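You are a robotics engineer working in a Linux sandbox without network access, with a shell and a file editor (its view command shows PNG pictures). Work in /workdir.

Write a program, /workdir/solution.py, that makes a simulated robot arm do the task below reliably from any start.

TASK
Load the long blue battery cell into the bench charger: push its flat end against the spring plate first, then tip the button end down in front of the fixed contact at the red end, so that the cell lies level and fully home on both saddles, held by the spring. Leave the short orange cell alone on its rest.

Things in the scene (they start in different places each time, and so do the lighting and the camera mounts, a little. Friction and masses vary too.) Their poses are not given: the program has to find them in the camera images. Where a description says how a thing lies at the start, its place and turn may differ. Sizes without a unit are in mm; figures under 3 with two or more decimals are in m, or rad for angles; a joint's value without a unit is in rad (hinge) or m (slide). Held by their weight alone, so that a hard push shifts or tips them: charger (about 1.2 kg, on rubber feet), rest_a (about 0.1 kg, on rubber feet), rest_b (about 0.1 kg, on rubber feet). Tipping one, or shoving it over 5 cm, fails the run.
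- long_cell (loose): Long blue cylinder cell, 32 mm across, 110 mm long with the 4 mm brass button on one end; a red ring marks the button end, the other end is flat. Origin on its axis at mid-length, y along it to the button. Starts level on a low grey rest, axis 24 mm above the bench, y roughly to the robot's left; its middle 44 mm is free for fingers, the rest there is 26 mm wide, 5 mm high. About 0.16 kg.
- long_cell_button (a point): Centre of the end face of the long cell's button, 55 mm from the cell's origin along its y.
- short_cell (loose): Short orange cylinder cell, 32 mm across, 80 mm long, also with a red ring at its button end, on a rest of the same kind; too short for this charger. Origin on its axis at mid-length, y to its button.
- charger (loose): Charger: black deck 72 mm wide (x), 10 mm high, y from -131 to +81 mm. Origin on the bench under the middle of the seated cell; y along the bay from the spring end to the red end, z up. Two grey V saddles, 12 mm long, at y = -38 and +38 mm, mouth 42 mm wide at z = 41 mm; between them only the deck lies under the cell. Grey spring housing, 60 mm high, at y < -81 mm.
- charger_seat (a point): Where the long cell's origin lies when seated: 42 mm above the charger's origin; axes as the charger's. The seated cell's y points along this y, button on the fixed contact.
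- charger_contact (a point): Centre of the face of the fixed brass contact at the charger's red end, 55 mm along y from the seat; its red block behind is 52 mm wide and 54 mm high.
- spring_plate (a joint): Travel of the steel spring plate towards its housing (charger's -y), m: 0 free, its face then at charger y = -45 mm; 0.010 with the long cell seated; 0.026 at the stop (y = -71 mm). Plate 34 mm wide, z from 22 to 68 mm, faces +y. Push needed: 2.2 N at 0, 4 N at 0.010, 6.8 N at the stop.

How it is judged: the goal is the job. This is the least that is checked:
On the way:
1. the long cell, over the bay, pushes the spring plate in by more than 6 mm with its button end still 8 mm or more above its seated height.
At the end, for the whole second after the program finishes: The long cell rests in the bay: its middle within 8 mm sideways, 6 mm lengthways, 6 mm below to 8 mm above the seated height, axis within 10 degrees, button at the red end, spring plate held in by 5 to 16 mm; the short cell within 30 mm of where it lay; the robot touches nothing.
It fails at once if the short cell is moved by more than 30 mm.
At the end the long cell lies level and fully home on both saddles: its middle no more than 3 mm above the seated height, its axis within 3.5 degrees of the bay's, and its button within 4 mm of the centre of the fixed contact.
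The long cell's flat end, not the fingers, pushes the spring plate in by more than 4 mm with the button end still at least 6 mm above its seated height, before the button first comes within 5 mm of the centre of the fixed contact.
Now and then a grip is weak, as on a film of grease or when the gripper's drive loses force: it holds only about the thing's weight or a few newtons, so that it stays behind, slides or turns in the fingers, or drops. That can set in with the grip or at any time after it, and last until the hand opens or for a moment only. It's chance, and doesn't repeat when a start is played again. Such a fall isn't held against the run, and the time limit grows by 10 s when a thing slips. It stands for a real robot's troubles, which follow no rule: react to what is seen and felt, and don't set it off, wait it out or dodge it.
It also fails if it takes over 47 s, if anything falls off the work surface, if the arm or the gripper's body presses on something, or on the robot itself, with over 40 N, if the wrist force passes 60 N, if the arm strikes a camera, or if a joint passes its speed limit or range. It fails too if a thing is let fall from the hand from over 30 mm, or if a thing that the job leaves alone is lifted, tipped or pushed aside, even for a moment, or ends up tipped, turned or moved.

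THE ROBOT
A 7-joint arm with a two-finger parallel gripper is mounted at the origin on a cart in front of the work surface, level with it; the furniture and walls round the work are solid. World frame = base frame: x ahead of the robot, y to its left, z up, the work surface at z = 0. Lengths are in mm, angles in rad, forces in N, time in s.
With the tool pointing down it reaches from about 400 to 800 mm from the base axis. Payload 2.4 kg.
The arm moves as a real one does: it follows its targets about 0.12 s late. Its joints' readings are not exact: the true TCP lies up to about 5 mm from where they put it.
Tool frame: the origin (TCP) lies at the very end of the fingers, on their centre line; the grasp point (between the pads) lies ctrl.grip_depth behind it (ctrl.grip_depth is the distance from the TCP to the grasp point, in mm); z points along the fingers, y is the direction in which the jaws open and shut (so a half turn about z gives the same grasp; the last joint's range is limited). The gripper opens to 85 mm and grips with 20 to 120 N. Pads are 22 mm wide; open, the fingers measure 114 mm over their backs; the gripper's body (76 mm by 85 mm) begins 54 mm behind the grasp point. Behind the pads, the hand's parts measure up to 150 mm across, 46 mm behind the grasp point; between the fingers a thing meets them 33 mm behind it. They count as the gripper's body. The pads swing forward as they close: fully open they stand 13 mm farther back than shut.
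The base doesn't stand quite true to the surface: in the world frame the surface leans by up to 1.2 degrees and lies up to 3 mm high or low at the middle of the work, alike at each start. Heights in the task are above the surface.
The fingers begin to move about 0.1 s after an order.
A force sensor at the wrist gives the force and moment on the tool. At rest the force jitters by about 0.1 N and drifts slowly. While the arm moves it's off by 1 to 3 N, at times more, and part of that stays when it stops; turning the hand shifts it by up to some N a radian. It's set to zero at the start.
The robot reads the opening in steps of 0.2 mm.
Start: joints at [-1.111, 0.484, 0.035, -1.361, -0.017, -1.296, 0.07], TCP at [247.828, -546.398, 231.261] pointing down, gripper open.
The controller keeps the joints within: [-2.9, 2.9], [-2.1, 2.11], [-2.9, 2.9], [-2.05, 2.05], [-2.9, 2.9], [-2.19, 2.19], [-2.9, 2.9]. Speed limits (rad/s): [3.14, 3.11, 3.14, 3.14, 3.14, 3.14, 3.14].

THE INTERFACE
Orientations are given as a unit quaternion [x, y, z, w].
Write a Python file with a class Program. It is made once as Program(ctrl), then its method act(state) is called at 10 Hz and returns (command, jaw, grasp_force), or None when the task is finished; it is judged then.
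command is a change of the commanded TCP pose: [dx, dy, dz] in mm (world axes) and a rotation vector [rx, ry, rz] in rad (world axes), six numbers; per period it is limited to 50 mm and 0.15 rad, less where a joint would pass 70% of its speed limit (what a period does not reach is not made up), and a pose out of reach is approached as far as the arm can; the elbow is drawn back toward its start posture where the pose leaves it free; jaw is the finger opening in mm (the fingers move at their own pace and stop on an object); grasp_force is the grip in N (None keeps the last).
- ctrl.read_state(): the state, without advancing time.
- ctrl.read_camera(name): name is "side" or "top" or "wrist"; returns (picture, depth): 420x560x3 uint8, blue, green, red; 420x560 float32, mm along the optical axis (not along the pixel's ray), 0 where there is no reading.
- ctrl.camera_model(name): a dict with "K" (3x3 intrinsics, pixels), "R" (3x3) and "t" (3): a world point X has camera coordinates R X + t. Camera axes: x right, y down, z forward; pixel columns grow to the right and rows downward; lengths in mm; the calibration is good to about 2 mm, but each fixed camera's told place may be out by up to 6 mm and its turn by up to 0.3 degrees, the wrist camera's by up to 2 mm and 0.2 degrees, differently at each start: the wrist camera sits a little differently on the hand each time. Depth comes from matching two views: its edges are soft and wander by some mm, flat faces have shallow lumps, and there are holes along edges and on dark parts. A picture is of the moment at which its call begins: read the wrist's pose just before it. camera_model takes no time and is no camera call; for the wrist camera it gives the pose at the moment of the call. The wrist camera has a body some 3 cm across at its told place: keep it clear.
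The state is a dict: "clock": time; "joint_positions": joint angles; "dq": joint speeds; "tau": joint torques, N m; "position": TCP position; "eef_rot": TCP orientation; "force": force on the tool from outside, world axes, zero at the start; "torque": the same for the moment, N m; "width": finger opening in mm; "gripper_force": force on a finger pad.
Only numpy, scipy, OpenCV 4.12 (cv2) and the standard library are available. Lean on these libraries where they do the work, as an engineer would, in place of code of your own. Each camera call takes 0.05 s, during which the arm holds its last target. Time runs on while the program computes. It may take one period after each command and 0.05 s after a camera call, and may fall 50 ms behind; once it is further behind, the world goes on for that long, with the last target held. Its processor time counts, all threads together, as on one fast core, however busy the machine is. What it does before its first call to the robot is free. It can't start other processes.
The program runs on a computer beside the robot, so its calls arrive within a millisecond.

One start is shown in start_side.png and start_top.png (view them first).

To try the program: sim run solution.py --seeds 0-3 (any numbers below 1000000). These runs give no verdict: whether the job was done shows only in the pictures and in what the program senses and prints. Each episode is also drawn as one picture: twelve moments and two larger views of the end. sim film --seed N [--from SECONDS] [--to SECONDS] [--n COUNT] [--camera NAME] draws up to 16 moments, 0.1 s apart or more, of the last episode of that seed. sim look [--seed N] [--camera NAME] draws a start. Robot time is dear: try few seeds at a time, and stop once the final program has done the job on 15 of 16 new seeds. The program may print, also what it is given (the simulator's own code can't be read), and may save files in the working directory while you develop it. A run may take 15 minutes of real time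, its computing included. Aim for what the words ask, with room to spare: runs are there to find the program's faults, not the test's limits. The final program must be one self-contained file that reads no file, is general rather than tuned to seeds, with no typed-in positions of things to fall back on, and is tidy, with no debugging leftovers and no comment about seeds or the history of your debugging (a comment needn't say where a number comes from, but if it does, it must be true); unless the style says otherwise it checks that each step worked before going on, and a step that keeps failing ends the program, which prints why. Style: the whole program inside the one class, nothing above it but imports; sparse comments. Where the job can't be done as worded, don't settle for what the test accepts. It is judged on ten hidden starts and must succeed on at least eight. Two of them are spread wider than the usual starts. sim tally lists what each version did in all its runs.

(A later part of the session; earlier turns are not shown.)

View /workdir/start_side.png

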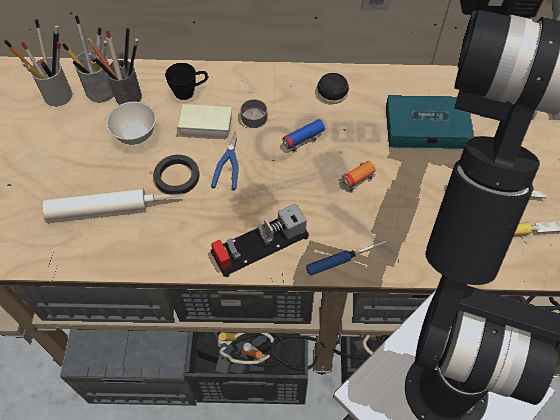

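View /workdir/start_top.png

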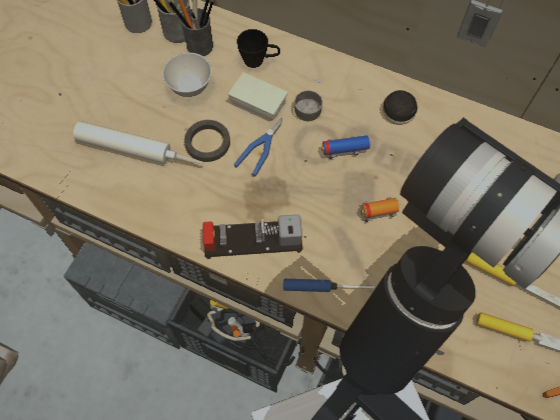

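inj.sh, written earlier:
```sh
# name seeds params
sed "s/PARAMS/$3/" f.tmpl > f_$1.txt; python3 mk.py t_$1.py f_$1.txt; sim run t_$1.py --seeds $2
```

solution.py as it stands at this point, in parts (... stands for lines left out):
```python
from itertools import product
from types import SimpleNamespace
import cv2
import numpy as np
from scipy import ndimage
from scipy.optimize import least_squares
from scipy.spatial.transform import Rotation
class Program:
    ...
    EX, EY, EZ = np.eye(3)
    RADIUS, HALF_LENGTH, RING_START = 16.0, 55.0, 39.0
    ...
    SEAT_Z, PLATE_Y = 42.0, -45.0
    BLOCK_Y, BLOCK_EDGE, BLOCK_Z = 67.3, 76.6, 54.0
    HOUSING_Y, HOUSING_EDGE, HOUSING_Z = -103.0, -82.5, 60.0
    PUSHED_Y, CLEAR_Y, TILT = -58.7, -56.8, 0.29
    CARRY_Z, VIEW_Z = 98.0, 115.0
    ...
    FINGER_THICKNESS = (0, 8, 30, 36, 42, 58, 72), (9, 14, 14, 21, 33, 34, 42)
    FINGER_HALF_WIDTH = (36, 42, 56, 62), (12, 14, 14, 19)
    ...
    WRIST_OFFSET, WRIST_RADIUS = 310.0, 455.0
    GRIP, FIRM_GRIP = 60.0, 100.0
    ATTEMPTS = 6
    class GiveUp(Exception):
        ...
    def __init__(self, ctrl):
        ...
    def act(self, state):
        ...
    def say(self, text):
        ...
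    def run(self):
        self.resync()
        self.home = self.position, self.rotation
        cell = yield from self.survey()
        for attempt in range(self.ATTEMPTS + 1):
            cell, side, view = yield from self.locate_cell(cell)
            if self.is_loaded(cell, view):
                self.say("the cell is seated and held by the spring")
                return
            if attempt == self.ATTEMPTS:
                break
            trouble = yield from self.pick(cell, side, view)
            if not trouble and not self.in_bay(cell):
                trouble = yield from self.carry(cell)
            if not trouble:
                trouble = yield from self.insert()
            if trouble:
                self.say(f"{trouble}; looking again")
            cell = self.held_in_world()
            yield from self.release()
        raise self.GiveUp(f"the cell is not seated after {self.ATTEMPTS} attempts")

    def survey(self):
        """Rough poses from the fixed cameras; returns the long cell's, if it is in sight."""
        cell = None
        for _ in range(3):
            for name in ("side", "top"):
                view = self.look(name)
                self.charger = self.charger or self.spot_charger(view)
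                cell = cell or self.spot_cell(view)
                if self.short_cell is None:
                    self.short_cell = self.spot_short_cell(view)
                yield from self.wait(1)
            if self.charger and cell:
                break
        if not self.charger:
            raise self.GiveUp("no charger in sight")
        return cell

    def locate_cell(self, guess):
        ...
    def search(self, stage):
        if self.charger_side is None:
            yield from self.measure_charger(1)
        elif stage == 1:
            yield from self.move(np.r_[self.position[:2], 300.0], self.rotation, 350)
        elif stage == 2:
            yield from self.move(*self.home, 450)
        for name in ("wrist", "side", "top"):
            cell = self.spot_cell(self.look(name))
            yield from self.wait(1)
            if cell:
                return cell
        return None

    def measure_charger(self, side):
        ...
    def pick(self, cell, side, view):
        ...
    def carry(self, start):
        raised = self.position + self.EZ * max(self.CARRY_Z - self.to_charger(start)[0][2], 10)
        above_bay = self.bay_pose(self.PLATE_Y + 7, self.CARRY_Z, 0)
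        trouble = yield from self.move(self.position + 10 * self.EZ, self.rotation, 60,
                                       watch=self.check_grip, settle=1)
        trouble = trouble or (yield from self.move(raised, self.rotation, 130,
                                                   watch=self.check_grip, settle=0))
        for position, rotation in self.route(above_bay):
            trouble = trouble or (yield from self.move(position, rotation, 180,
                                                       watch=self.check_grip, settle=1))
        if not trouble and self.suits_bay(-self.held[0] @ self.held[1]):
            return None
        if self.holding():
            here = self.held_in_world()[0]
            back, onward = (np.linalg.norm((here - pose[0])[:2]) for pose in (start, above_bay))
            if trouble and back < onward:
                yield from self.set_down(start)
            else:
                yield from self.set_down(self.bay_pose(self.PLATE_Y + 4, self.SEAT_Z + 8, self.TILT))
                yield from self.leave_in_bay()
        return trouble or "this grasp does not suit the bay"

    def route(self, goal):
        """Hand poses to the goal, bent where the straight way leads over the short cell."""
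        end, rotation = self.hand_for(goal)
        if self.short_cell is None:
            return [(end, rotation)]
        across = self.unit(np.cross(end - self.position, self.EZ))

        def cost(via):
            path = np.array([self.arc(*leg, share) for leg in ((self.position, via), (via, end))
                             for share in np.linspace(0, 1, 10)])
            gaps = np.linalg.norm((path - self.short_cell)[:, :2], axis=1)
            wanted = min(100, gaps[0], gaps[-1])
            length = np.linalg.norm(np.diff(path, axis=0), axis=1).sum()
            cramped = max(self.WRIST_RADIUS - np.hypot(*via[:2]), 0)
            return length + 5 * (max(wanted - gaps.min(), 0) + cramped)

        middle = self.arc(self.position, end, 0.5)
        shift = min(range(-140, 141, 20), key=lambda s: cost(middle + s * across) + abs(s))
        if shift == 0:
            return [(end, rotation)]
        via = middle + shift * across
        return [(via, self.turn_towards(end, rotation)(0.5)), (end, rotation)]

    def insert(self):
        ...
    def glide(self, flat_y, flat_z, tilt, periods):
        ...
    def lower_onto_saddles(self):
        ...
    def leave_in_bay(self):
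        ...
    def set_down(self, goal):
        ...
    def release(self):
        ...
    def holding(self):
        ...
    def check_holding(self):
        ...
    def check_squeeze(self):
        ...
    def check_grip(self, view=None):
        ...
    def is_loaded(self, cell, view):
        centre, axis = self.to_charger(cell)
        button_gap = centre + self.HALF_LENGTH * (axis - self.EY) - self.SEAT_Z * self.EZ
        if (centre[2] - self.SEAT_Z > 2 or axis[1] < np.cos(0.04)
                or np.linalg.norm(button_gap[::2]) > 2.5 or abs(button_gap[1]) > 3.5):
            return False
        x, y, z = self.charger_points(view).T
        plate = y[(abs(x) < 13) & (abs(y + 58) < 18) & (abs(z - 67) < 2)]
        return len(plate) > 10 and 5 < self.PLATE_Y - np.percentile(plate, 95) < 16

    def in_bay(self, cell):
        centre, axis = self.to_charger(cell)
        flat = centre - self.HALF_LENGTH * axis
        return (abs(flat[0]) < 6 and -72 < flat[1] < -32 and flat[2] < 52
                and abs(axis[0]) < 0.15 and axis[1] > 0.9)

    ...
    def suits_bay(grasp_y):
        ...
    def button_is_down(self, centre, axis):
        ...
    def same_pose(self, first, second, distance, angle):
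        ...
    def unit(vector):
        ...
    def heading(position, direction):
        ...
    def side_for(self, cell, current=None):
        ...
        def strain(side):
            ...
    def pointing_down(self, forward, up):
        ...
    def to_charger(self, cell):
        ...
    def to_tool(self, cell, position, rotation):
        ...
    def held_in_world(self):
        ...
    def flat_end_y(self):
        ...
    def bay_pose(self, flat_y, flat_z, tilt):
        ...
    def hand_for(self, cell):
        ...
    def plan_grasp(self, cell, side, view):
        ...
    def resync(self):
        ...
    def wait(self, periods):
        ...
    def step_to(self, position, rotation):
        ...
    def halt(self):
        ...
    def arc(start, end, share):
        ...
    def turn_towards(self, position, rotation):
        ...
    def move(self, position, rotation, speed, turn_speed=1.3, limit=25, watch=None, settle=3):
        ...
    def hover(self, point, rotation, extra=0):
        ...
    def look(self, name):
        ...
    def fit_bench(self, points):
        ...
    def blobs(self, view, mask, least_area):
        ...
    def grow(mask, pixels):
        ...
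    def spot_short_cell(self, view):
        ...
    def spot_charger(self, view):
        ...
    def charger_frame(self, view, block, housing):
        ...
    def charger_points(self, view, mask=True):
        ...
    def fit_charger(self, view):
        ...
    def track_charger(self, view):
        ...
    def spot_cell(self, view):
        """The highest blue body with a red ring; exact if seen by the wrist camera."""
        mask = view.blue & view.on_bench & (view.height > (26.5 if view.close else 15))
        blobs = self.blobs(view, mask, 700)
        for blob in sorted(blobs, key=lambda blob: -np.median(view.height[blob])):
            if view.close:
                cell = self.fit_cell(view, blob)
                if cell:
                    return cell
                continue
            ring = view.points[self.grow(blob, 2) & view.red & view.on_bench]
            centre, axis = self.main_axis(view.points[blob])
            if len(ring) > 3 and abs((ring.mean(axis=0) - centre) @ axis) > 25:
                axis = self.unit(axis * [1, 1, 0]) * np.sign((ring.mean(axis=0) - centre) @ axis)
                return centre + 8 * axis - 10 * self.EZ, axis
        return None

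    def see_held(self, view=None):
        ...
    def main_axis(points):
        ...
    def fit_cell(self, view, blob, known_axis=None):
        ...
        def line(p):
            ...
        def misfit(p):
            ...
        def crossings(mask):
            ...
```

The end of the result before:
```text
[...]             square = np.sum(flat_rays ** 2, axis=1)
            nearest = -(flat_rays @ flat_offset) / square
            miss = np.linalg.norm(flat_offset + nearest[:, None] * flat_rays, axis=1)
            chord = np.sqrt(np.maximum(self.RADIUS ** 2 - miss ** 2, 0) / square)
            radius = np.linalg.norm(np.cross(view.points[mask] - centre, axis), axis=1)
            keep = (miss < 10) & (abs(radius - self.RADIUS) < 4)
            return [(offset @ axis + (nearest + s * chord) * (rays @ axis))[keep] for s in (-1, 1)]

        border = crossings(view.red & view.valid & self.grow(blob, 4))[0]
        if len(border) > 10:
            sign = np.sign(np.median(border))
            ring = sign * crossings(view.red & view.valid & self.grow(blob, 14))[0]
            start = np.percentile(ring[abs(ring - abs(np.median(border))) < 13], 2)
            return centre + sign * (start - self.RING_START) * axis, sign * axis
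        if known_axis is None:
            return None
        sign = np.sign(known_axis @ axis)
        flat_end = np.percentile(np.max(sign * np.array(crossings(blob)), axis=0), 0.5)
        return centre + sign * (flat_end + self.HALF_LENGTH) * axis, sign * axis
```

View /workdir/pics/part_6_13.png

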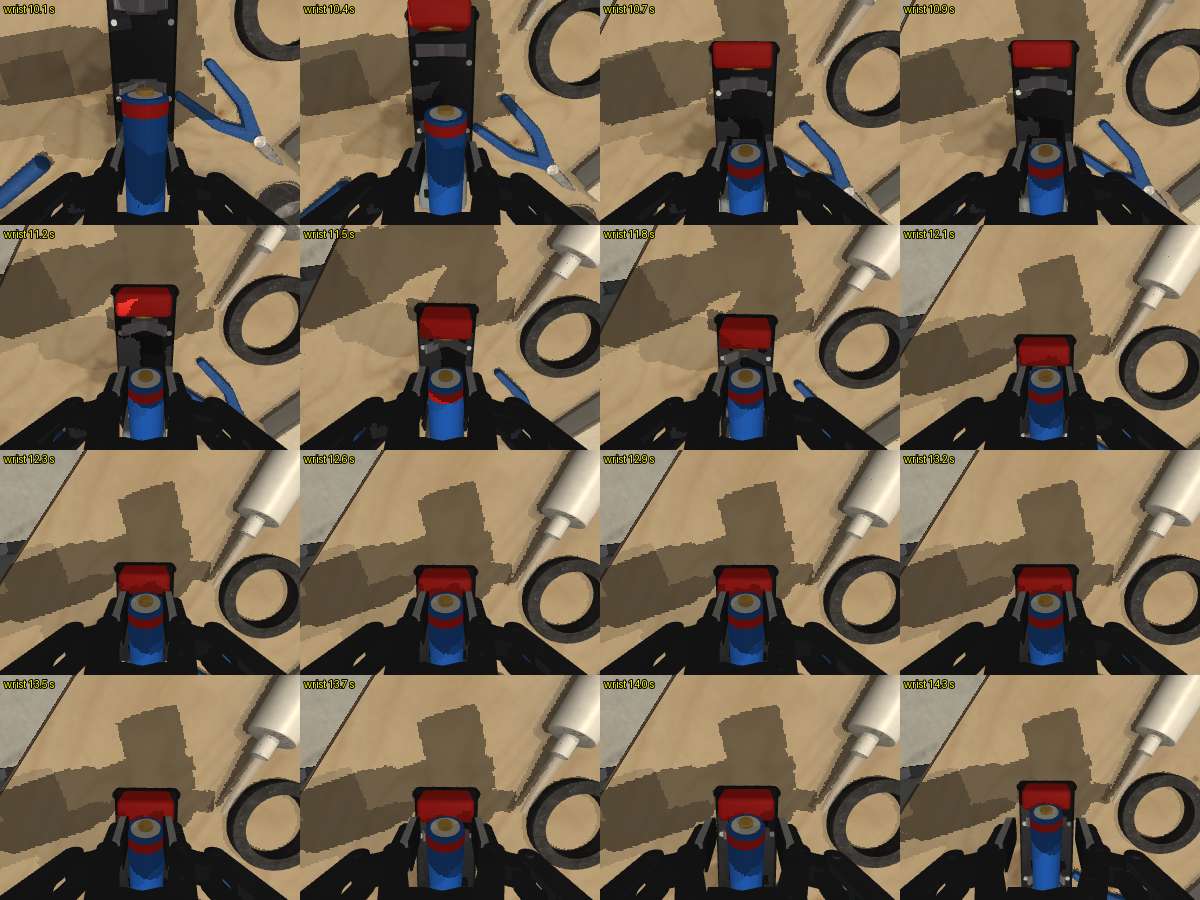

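```bash
cd /workdir; rm -f d/r_*; python3 - <<'E'
s=open('solution.py').read()
def rep(a,b):
    global s
    assert s.count(a)==1,a
    s=s.replace(a,b)
rep("""        if self.holding():
            here = self.held_in_world()[0]
""","""        yield from self.wait(1)
        self.held = self.see_held() or self.held
        if self.holding():
            here = self.held_in_world()[0]
""")
rep("""                self.say("the cell is seated and held by the spring")
""","""                centre, axis = self.to_charger(cell)
                self.say(f"loaded: {np.round(centre - self.SEAT_Z * self.EZ, 1)} mm from the seat, "
                         f"{np.degrees(np.arccos(min(axis[1], 1))):.1f} degrees off the bay")
""")
rep("exact if seen by the wrist camera","fitted closely if the wrist camera sees it")
rep("bent where the straight way leads","bent where the direct way leads")
open('solution.py','w').write(s)
E
sed -n 292,345p solution.py; sim run solution.py --seeds 100-107 | grep -v drawn
```

```text

    def leave_in_bay(self):
        """Brings the cell to where it stays put when the hand opens."""
        view = self.look("wrist")
        self.track_charger(view)
        self.held = self.see_held(view) or self.held
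        if not self.holding():
            return
        if self.button_is_down(*self.to_charger(self.held_in_world())):
            seat = self.bay_pose(-self.HALF_LENGTH - 1, self.SEAT_Z + 1, 0)
            yield from self.move(*self.hand_for(seat), 30, turn_speed=0.4, limit=10, settle=2)
        else:
            lean = self.bay_pose(self.PLATE_Y - 1.5, self.SEAT_Z + 0.5, self.TILT)
            yield from self.move(*self.hand_for(lean), 40, turn_speed=0.5, limit=12, settle=2)

    def set_down(self, goal):
        position, rotation = self.hand_for(goal)
        if np.linalg.norm((position - self.position)[:2]) > 12:
            height = self.hand_for(self.bay_pose(self.PLATE_Y, self.CARRY_Z, 0))[0][2]
            level = self.hand_for((goal[0], self.unit(goal[1] * [1, 1, 0])))
            yield from self.move(np.r_[level[0][:2], height], level[1], 180,
                                 watch=self.check_holding, settle=1)
        for clearance, speed in ((12, 110), (0, 30)):
            self.held = self.see_held() or self.held
            if not self.holding():
                return
            position, rotation = self.hand_for(goal)
            position[2] = max(position[2], self.charger[0][2] + 4)
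            if self.position[2] > position[2] + clearance:
                if (yield from self.move(position + clearance * self.EZ, rotation, speed, limit=10,
                                         watch=self.check_holding, settle=2)):
                    return

    def release(self):
        self.jaw = max(self.state["width"], 48.0)
        for _ in range(8):
            yield from self.wait(1)
            if self.state["width"] > self.jaw - 2:
                break
        self.resync()
        if self.position[2] < self.charger[0][2] + 75:
            yield from self.move(self.position - 50 * self.rotation.apply(self.EZ), self.rotation,
                                 150, settle=0)
        self.jaw = 85.0

    # ---- checks ----

    def holding(self):
        return self.state["width"] > 24

    def check_holding(self):
        return None if self.holding() else "the cell was lost"

    def check_squeeze(self):
seed 100: ran (19.75 s)
  peaks (forces smoothed over 0.04 s; joint_speed as a share of its limit): {'wrist_N': 11.96, 'joint_speed': 0.56}
  printed:
     18.4 s  loaded: [-0.   0.4 -0.2] mm from the seat, 0.3 degrees off the bay
seed 101: ran (19.1 s)
  peaks (forces smoothed over 0.04 s; joint_speed as a share of its limit): {'wrist_N': 9.82, 'joint_speed': 0.37}
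  printed:
     17.8 s  loaded: [-0.1  0.3  0.2] mm from the seat, 0.1 degrees off the bay
seed 102: ran (19.6 s)
  peaks (forces smoothed over 0.04 s; joint_speed as a share of its limit): {'wrist_N': 14.24, 'joint_speed': 0.36}
  printed:
     18.2 s  loaded: [-0.1  0.  -0. ] mm from the seat, 0.3 degrees off the bay
seed 103: ran (19.55 s)
  peaks (forces smoothed over 0.04 s; joint_speed as a share of its limit): {'wrist_N': 10.68, 'joint_speed': 0.26}
  printed:
     18.2 s  loaded: [-0.2  0.7 -0.5] mm from the seat, 0.3 degrees off the bay
seed 104: ran (19.55 s)
  peaks (forces smoothed over 0.04 s; joint_speed as a share of its limit): {'wrist_N': 10.79, 'joint_speed': 0.49}
  printed:
     18.2 s  loaded: [-0.2  0.2 -0.1] mm from the seat, 0.3 degrees off the bay
seed 105: ran (20.65 s)
  peaks (forces smoothed over 0.04 s; joint_speed as a share of its limit): {'wrist_N': 11.49, 'joint_speed': 0.26}
  printed:
     19.3 s  loaded: [-0.   0.2  0.1] mm from the seat, 0.2 degrees off the bay
seed 106: ran (20.6 s)
  peaks (forces smoothed over 0.04 s; joint_speed as a share of its limit): {'wrist_N': 12.06, 'joint_speed': 0.18}
  printed:
     19.2 s  loaded: [-0.1  0.2  0.1] mm from the seat, 0.2 degrees off the bay
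seed 107: ran (19.3 s)
  peaks (forces smoothed over 0.04 s; joint_speed as a share of its limit): {'wrist_N': 10.0, 'joint_speed': 0.25}
  printed:
     17.9 s  loaded: [-0.2  0.3 -0.1] mm from the seat, 0.3 degrees off the bay
8 run
```

```bash
cd /workdir; sim run solution.py --seeds 108-115 | grep -v drawn; python3 - <<'E'
import cv2,glob,numpy as np,os
ims=[]
for s in range(100,116):
    f=max(glob.glob(f'pics/film_*_{s}.png'),key=os.path.getmtime);im=cv2.imread(f)[675:,:600]
    im=cv2.resize(im,(480,360),interpolation=cv2.INTER_AREA);cv2.putText(im,str(s),(400,25),0,.8,(0,255,0),2);ims.append(im)
cv2.imwrite('m.png',np.vstack([np.hstack(ims[i:i+4]) for i in range(0,16,4)]))
E
sim tally
```

View /workdir/m.png

```text
seed 108: ran (19.3 s)
  peaks (forces smoothed over 0.04 s; joint_speed as a share of its limit): {'wrist_N': 10.22, 'joint_speed': 0.4}
  printed:
     17.9 s  loaded: [-0.   0.3  0.3] mm from the seat, 0.3 degrees off the bay
seed 109: ran (20.35 s)
  peaks (forces smoothed over 0.04 s; joint_speed as a share of its limit): {'wrist_N': 12.15, 'joint_speed': 0.46}
  printed:
     19.0 s  loaded: [-0.   0.3 -0.1] mm from the seat, 0.3 degrees off the bay
seed 110: ran (24.3 s)
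  peaks (forces smoothed over 0.04 s; joint_speed as a share of its limit): {'wrist_N': 15.13, 'joint_speed': 0.58}
  printed:
      7.5 s  the grip is weak; looking again
     22.9 s  loaded: [0.1 0.3 0.1] mm from the seat, 0.3 degrees off the bay
seed 111: ran (19.25 s)
  peaks (forces smoothed over 0.04 s; joint_speed as a share of its limit): {'wrist_N': 13.01, 'joint_speed': 0.33}
  printed:
     17.9 s  loaded: [-0.1  0.2 -0.3] mm from the seat, 0.3 degrees off the bay
seed 112: ran (21.05 s)
  peaks (forces smoothed over 0.04 s; joint_speed as a share of its limit): {'wrist_N': 10.15, 'joint_speed': 0.33}
  printed:
     19.7 s  loaded: [-0.2 -0.   0.1] mm from the seat, 0.3 degrees off the bay
seed 113: ran (19.25 s)
  peaks (forces smoothed over 0.04 s; joint_speed as a share of its limit): {'wrist_N': 10.57, 'joint_speed': 0.26}
  printed:
     17.9 s  loaded: [-0.3  0.3 -0.3] mm from the seat, 0.2 degrees off the bay
seed 114: ran (20.85 s)
  peaks (forces smoothed over 0.04 s; joint_speed as a share of its limit): {'wrist_N': 9.56, 'joint_speed': 0.21}
  printed:
     19.5 s  loaded: [ 0.1  0.4 -0.1] mm from the seat, 0.2 degrees off the bay
seed 115: ran (27.3 s)
  peaks (forces smoothed over 0.04 s; joint_speed as a share of its limit): {'wrist_N': 16.72, 'joint_speed': 0.33}
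  printed:
     10.3 s  the cell slipped; looking again
     25.9 s  loaded: [-0.5  0.5 -0.4] mm from the seat, 0.4 degrees off the bay
8 run
versions 1-4: 8 runs
version 5, t.py: 4 runs, on seeds 1,3-5; peak wrist force 15 N, highest fall 0 mm, largest shift of a thing to be left alone 1 mm
version 6, t_flip.py: 1 runs, on seeds 6; peak wrist force 12 N, highest fall 0 mm, largest shift of a thing to be left alone 2 mm
version 7, t_drop.py: 2 runs, on seeds 2,4; peak wrist force 55 N, highest fall 30 mm, largest shift of a thing to be left alone 0 mm
version 8, t_weak.py: 1 runs, on seeds 7; peak wrist force 9 N, highest fall 0 mm, largest shift of a thing to be left alone 0 mm
version 9, t_drop.py: 2 runs, on seeds 3-4; peak wrist force 13 N, highest fall 30 mm, largest shift of a thing to be left alone 0 mm
version 10, t_weak.py: 1 runs, on seeds 8; peak wrist force 15 N, highest fall 2 mm, largest shift of a thing to be left alone 1 mm
version 11, t.py: 8 runs, on seeds 10-17; peak wrist force 13 N, highest fall 0 mm, largest shift of a thing to be left alone 2 mm
version 12, t_lean.py: 1 runs, on seeds 17; peak wrist force 13 N, highest fall 0 mm, largest shift of a thing to be left alone 1 mm
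version 13, t_dropa.py: 2 runs, on seeds 13,15; peak wrist force 12 N, highest fall 25 mm, largest shift of a thing to be left alone 2 mm
version 14, t_dropb.py: 1 runs, on seeds 10; peak wrist force 11 N, highest fall 42 mm, largest shift of a thing to be left alone 4 mm
version 15, t_dropc.py: 1 runs, on seeds 1; peak wrist force 14 N, highest fall 15 mm, largest shift of a thing to be left alone 1 mm
version 16, solution.py as it stands: 16 runs, on seeds 100-115; peak wrist force 17 N, highest fall 0 mm, largest shift of a thing to be left alone 2 mm
```

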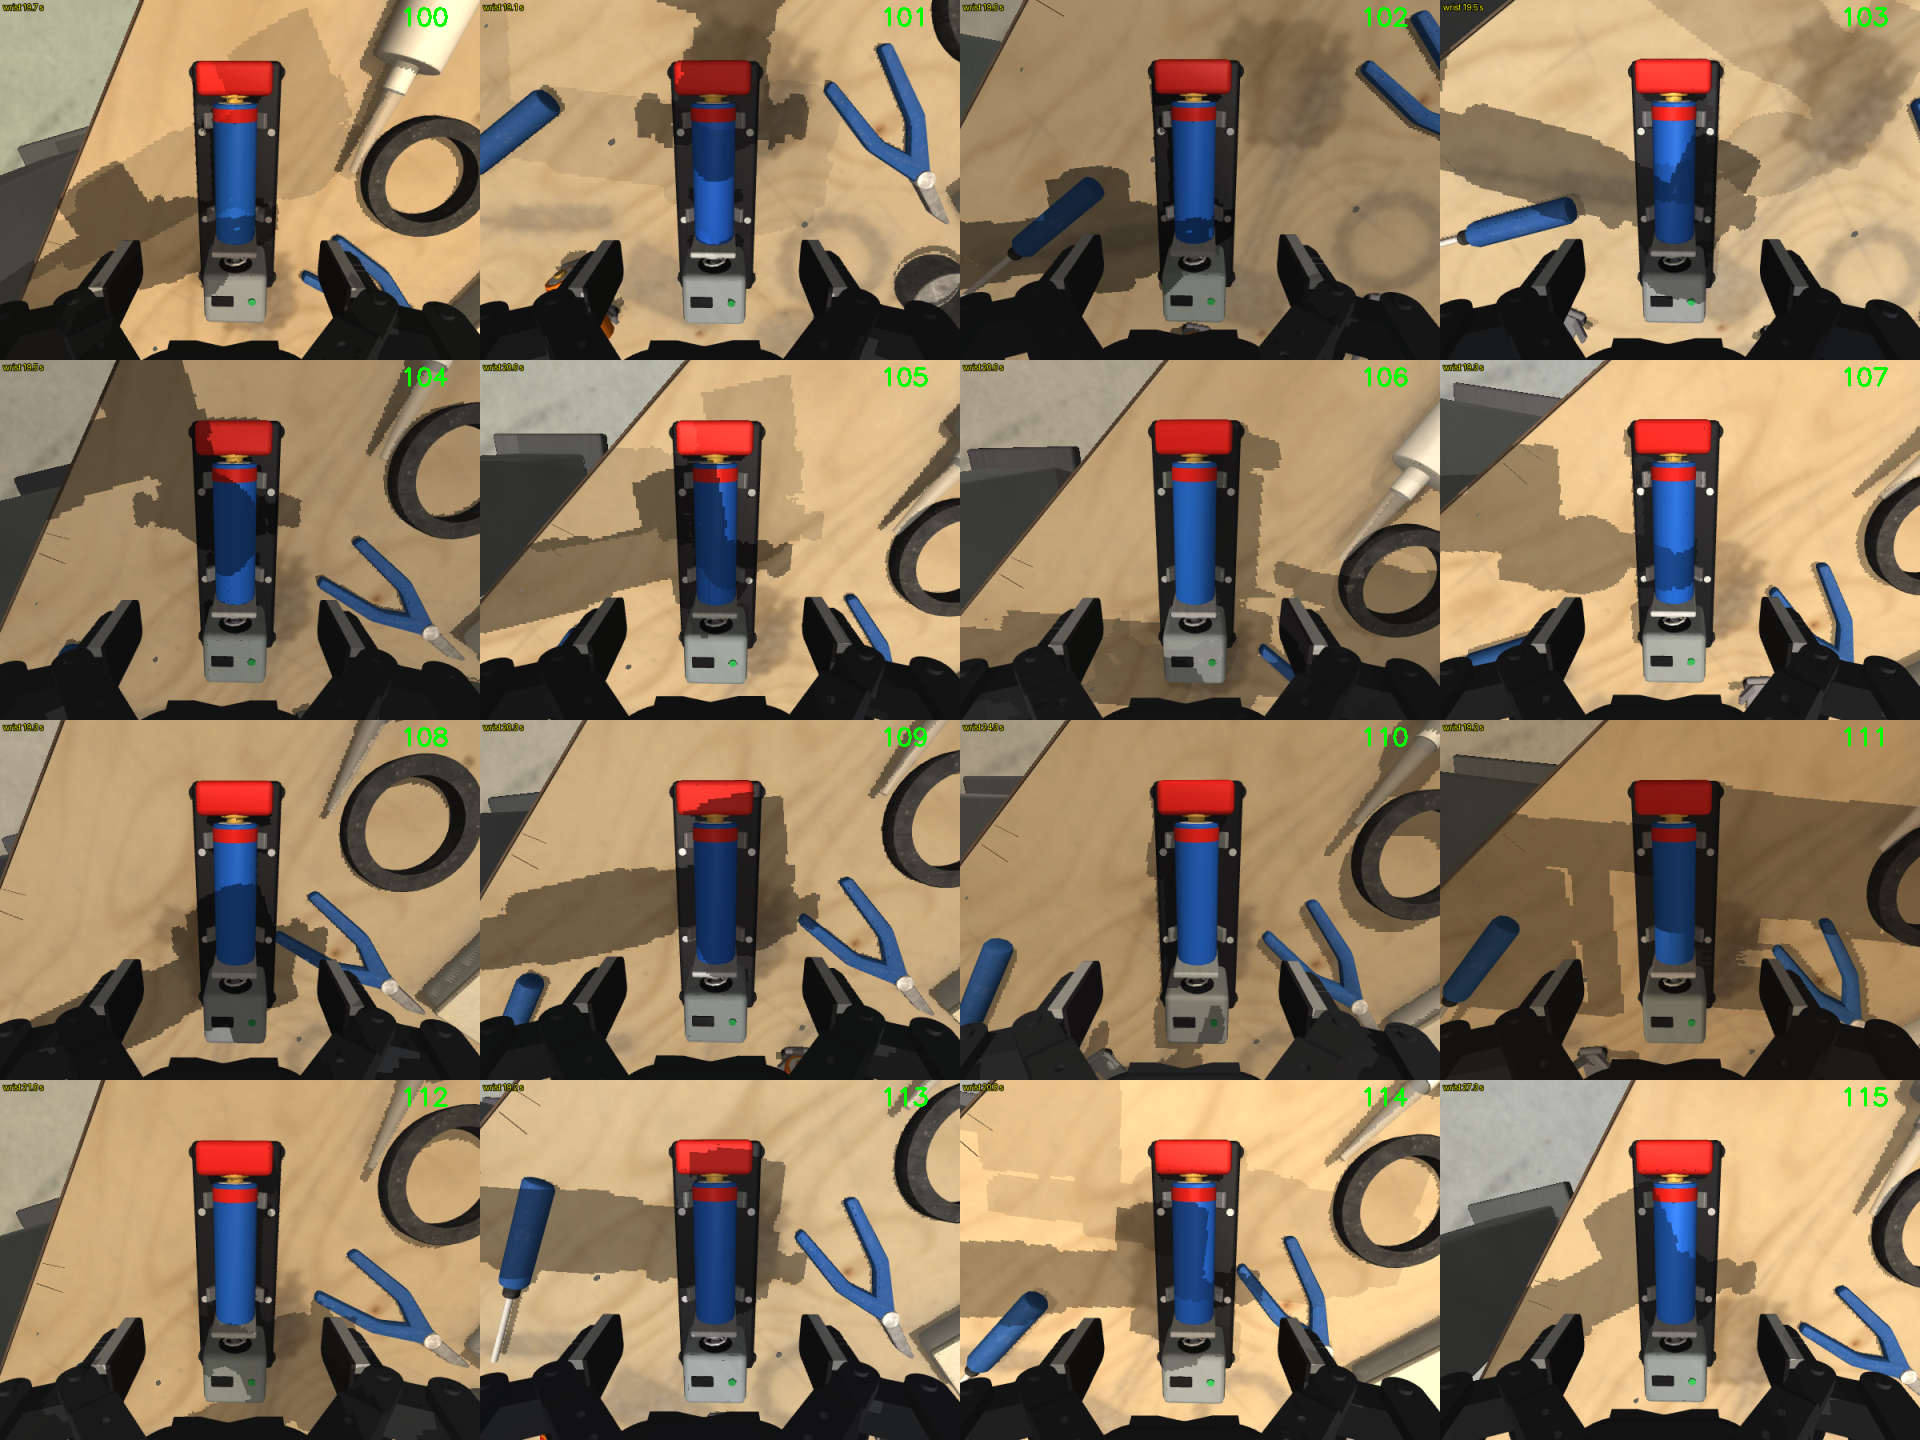

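```bash
cd /workdir; cat > chk.py <<'E'
import subprocess,cv2,numpy as np
def frames(seed,t):
    out=subprocess.run(f'sim film --seed {seed} --from 0 --to {t} --n 2 --camera side',shell=True,capture_output=True,text=True).stdout
    return cv2.imread(out.split('picture: ')[1].strip())
rows=[]
for seed,t in ((10,26),(15,32),(6,18)):
    im=frames(seed,t);print(seed,im.shape);rows.append(im)
    h=cv2.cvtColor(im,cv2.COLOR_BGR2HSV);m=((h[...,0]>=7)&(h[...,0]<16)&(h[...,1]>190)&(h[...,2]>120)).astype('u1')
    n,L,S,C=cv2.connectedComponentsWithStats(m);print([(C[i].round(1).tolist(),int(S[i,4])) for i in range(1,n) if S[i,4]>25])
cv2.imwrite('m.png',np.vstack(rows))
E
python3 chk.py
```

View /workdir/m.png

```text
10 (450, 1200, 3)
[([97.2, 62.3], 120), ([697.2, 62.3], 120), ([8.1, 59.4], 96), ([608.1, 59.4], 96), ([401.0, 185.2], 350), ([387.7, 195.7], 28), ([595.5, 279.0], 73), ([1195.5, 279.0], 73), ([261.3, 374.8], 91), ([861.3, 374.8], 91)]
15 (450, 1200, 3)
[([97.8, 78.6], 121), ([697.8, 78.6], 121), ([9.9, 79.2], 87), ([609.9, 79.2], 87), ([334.6, 142.9], 288), ([271.4, 381.8], 90), ([871.4, 381.8], 90)]
6 (450, 1200, 3)
[([23.1, 52.8], 94), ([109.1, 56.0], 119), ([623.1, 52.8], 94), ([709.1, 56.0], 119), ([349.7, 119.4], 43), ([354.6, 126.7], 162), ([339.7, 133.7], 26), ([596.6, 282.7], 46), ([1196.6, 282.7], 46), ([266.5, 365.7], 101), ([866.5, 365.7], 101)]
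```

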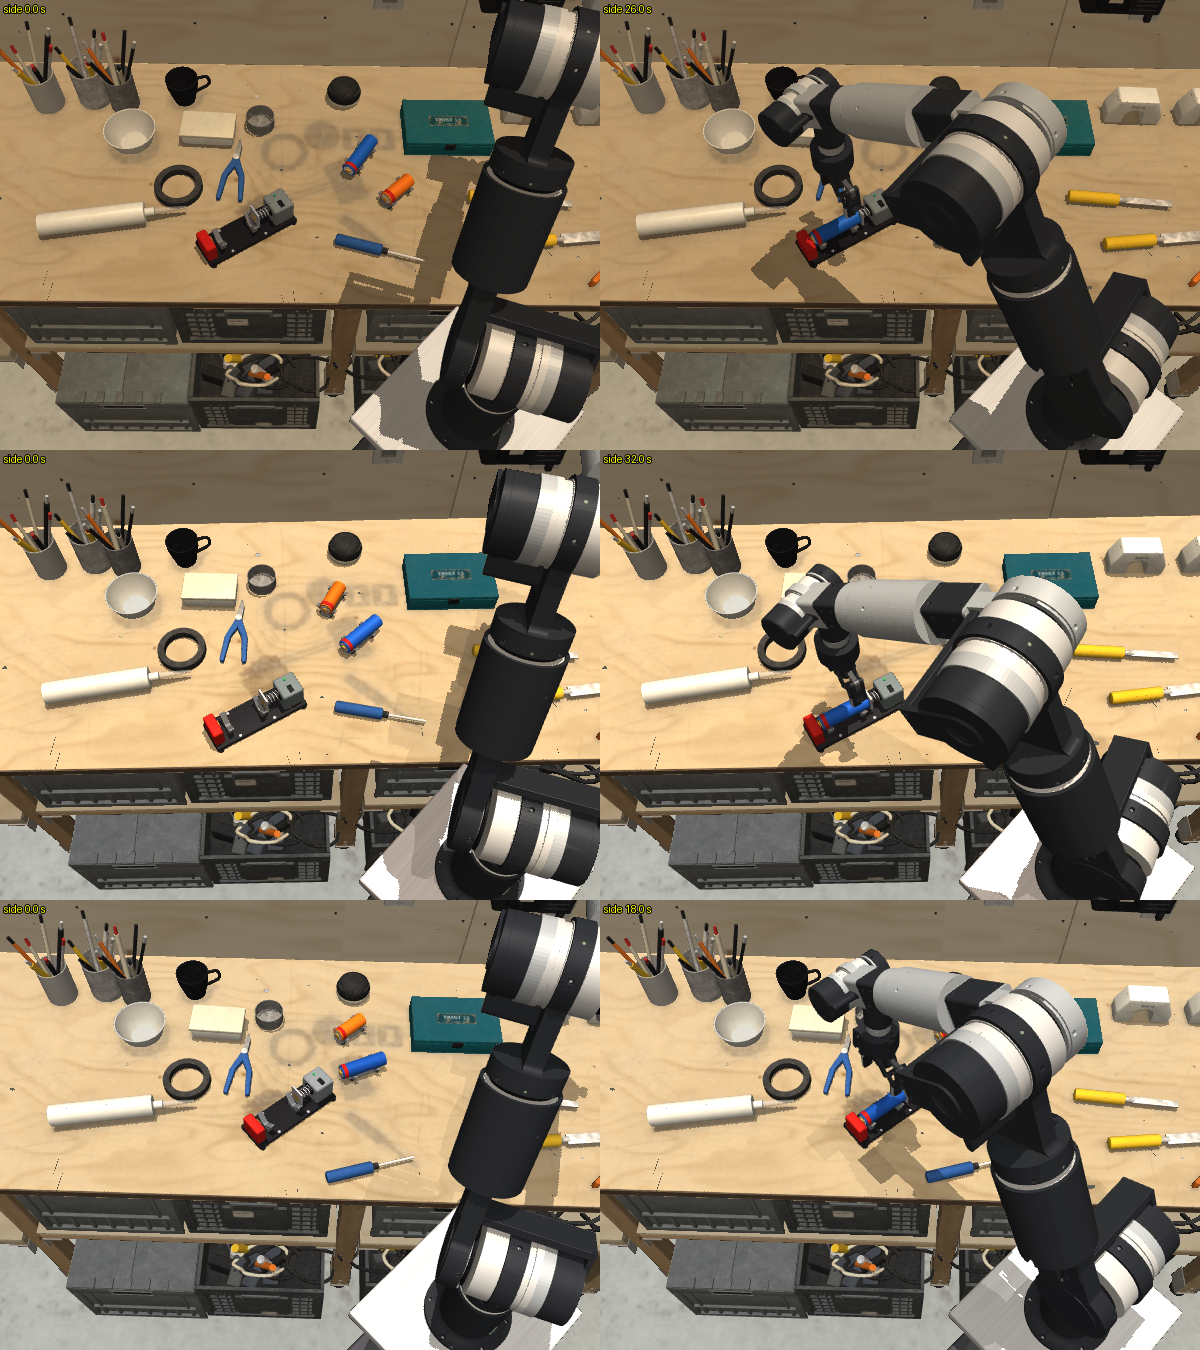

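```bash
cd /workdir; rm -rf d keep __pycache__ a[1-6].py chk.py f.tmpl f_*.txt inj.sh mk.py off.py probe?.py sh.py t.py t_*.py tr.py u.py m.png w.png; ls; grep -nE "seed|open\(|pickle" solution.py; sim tally | tail -1
```

```text
pics
solution.py
start_side.png
start_top.png
version 16, solution.py as it stands: 16 runs, on seeds 100-115; peak wrist force 17 N, highest fall 0 mm, largest shift of a thing to be left alone 2 mm
```

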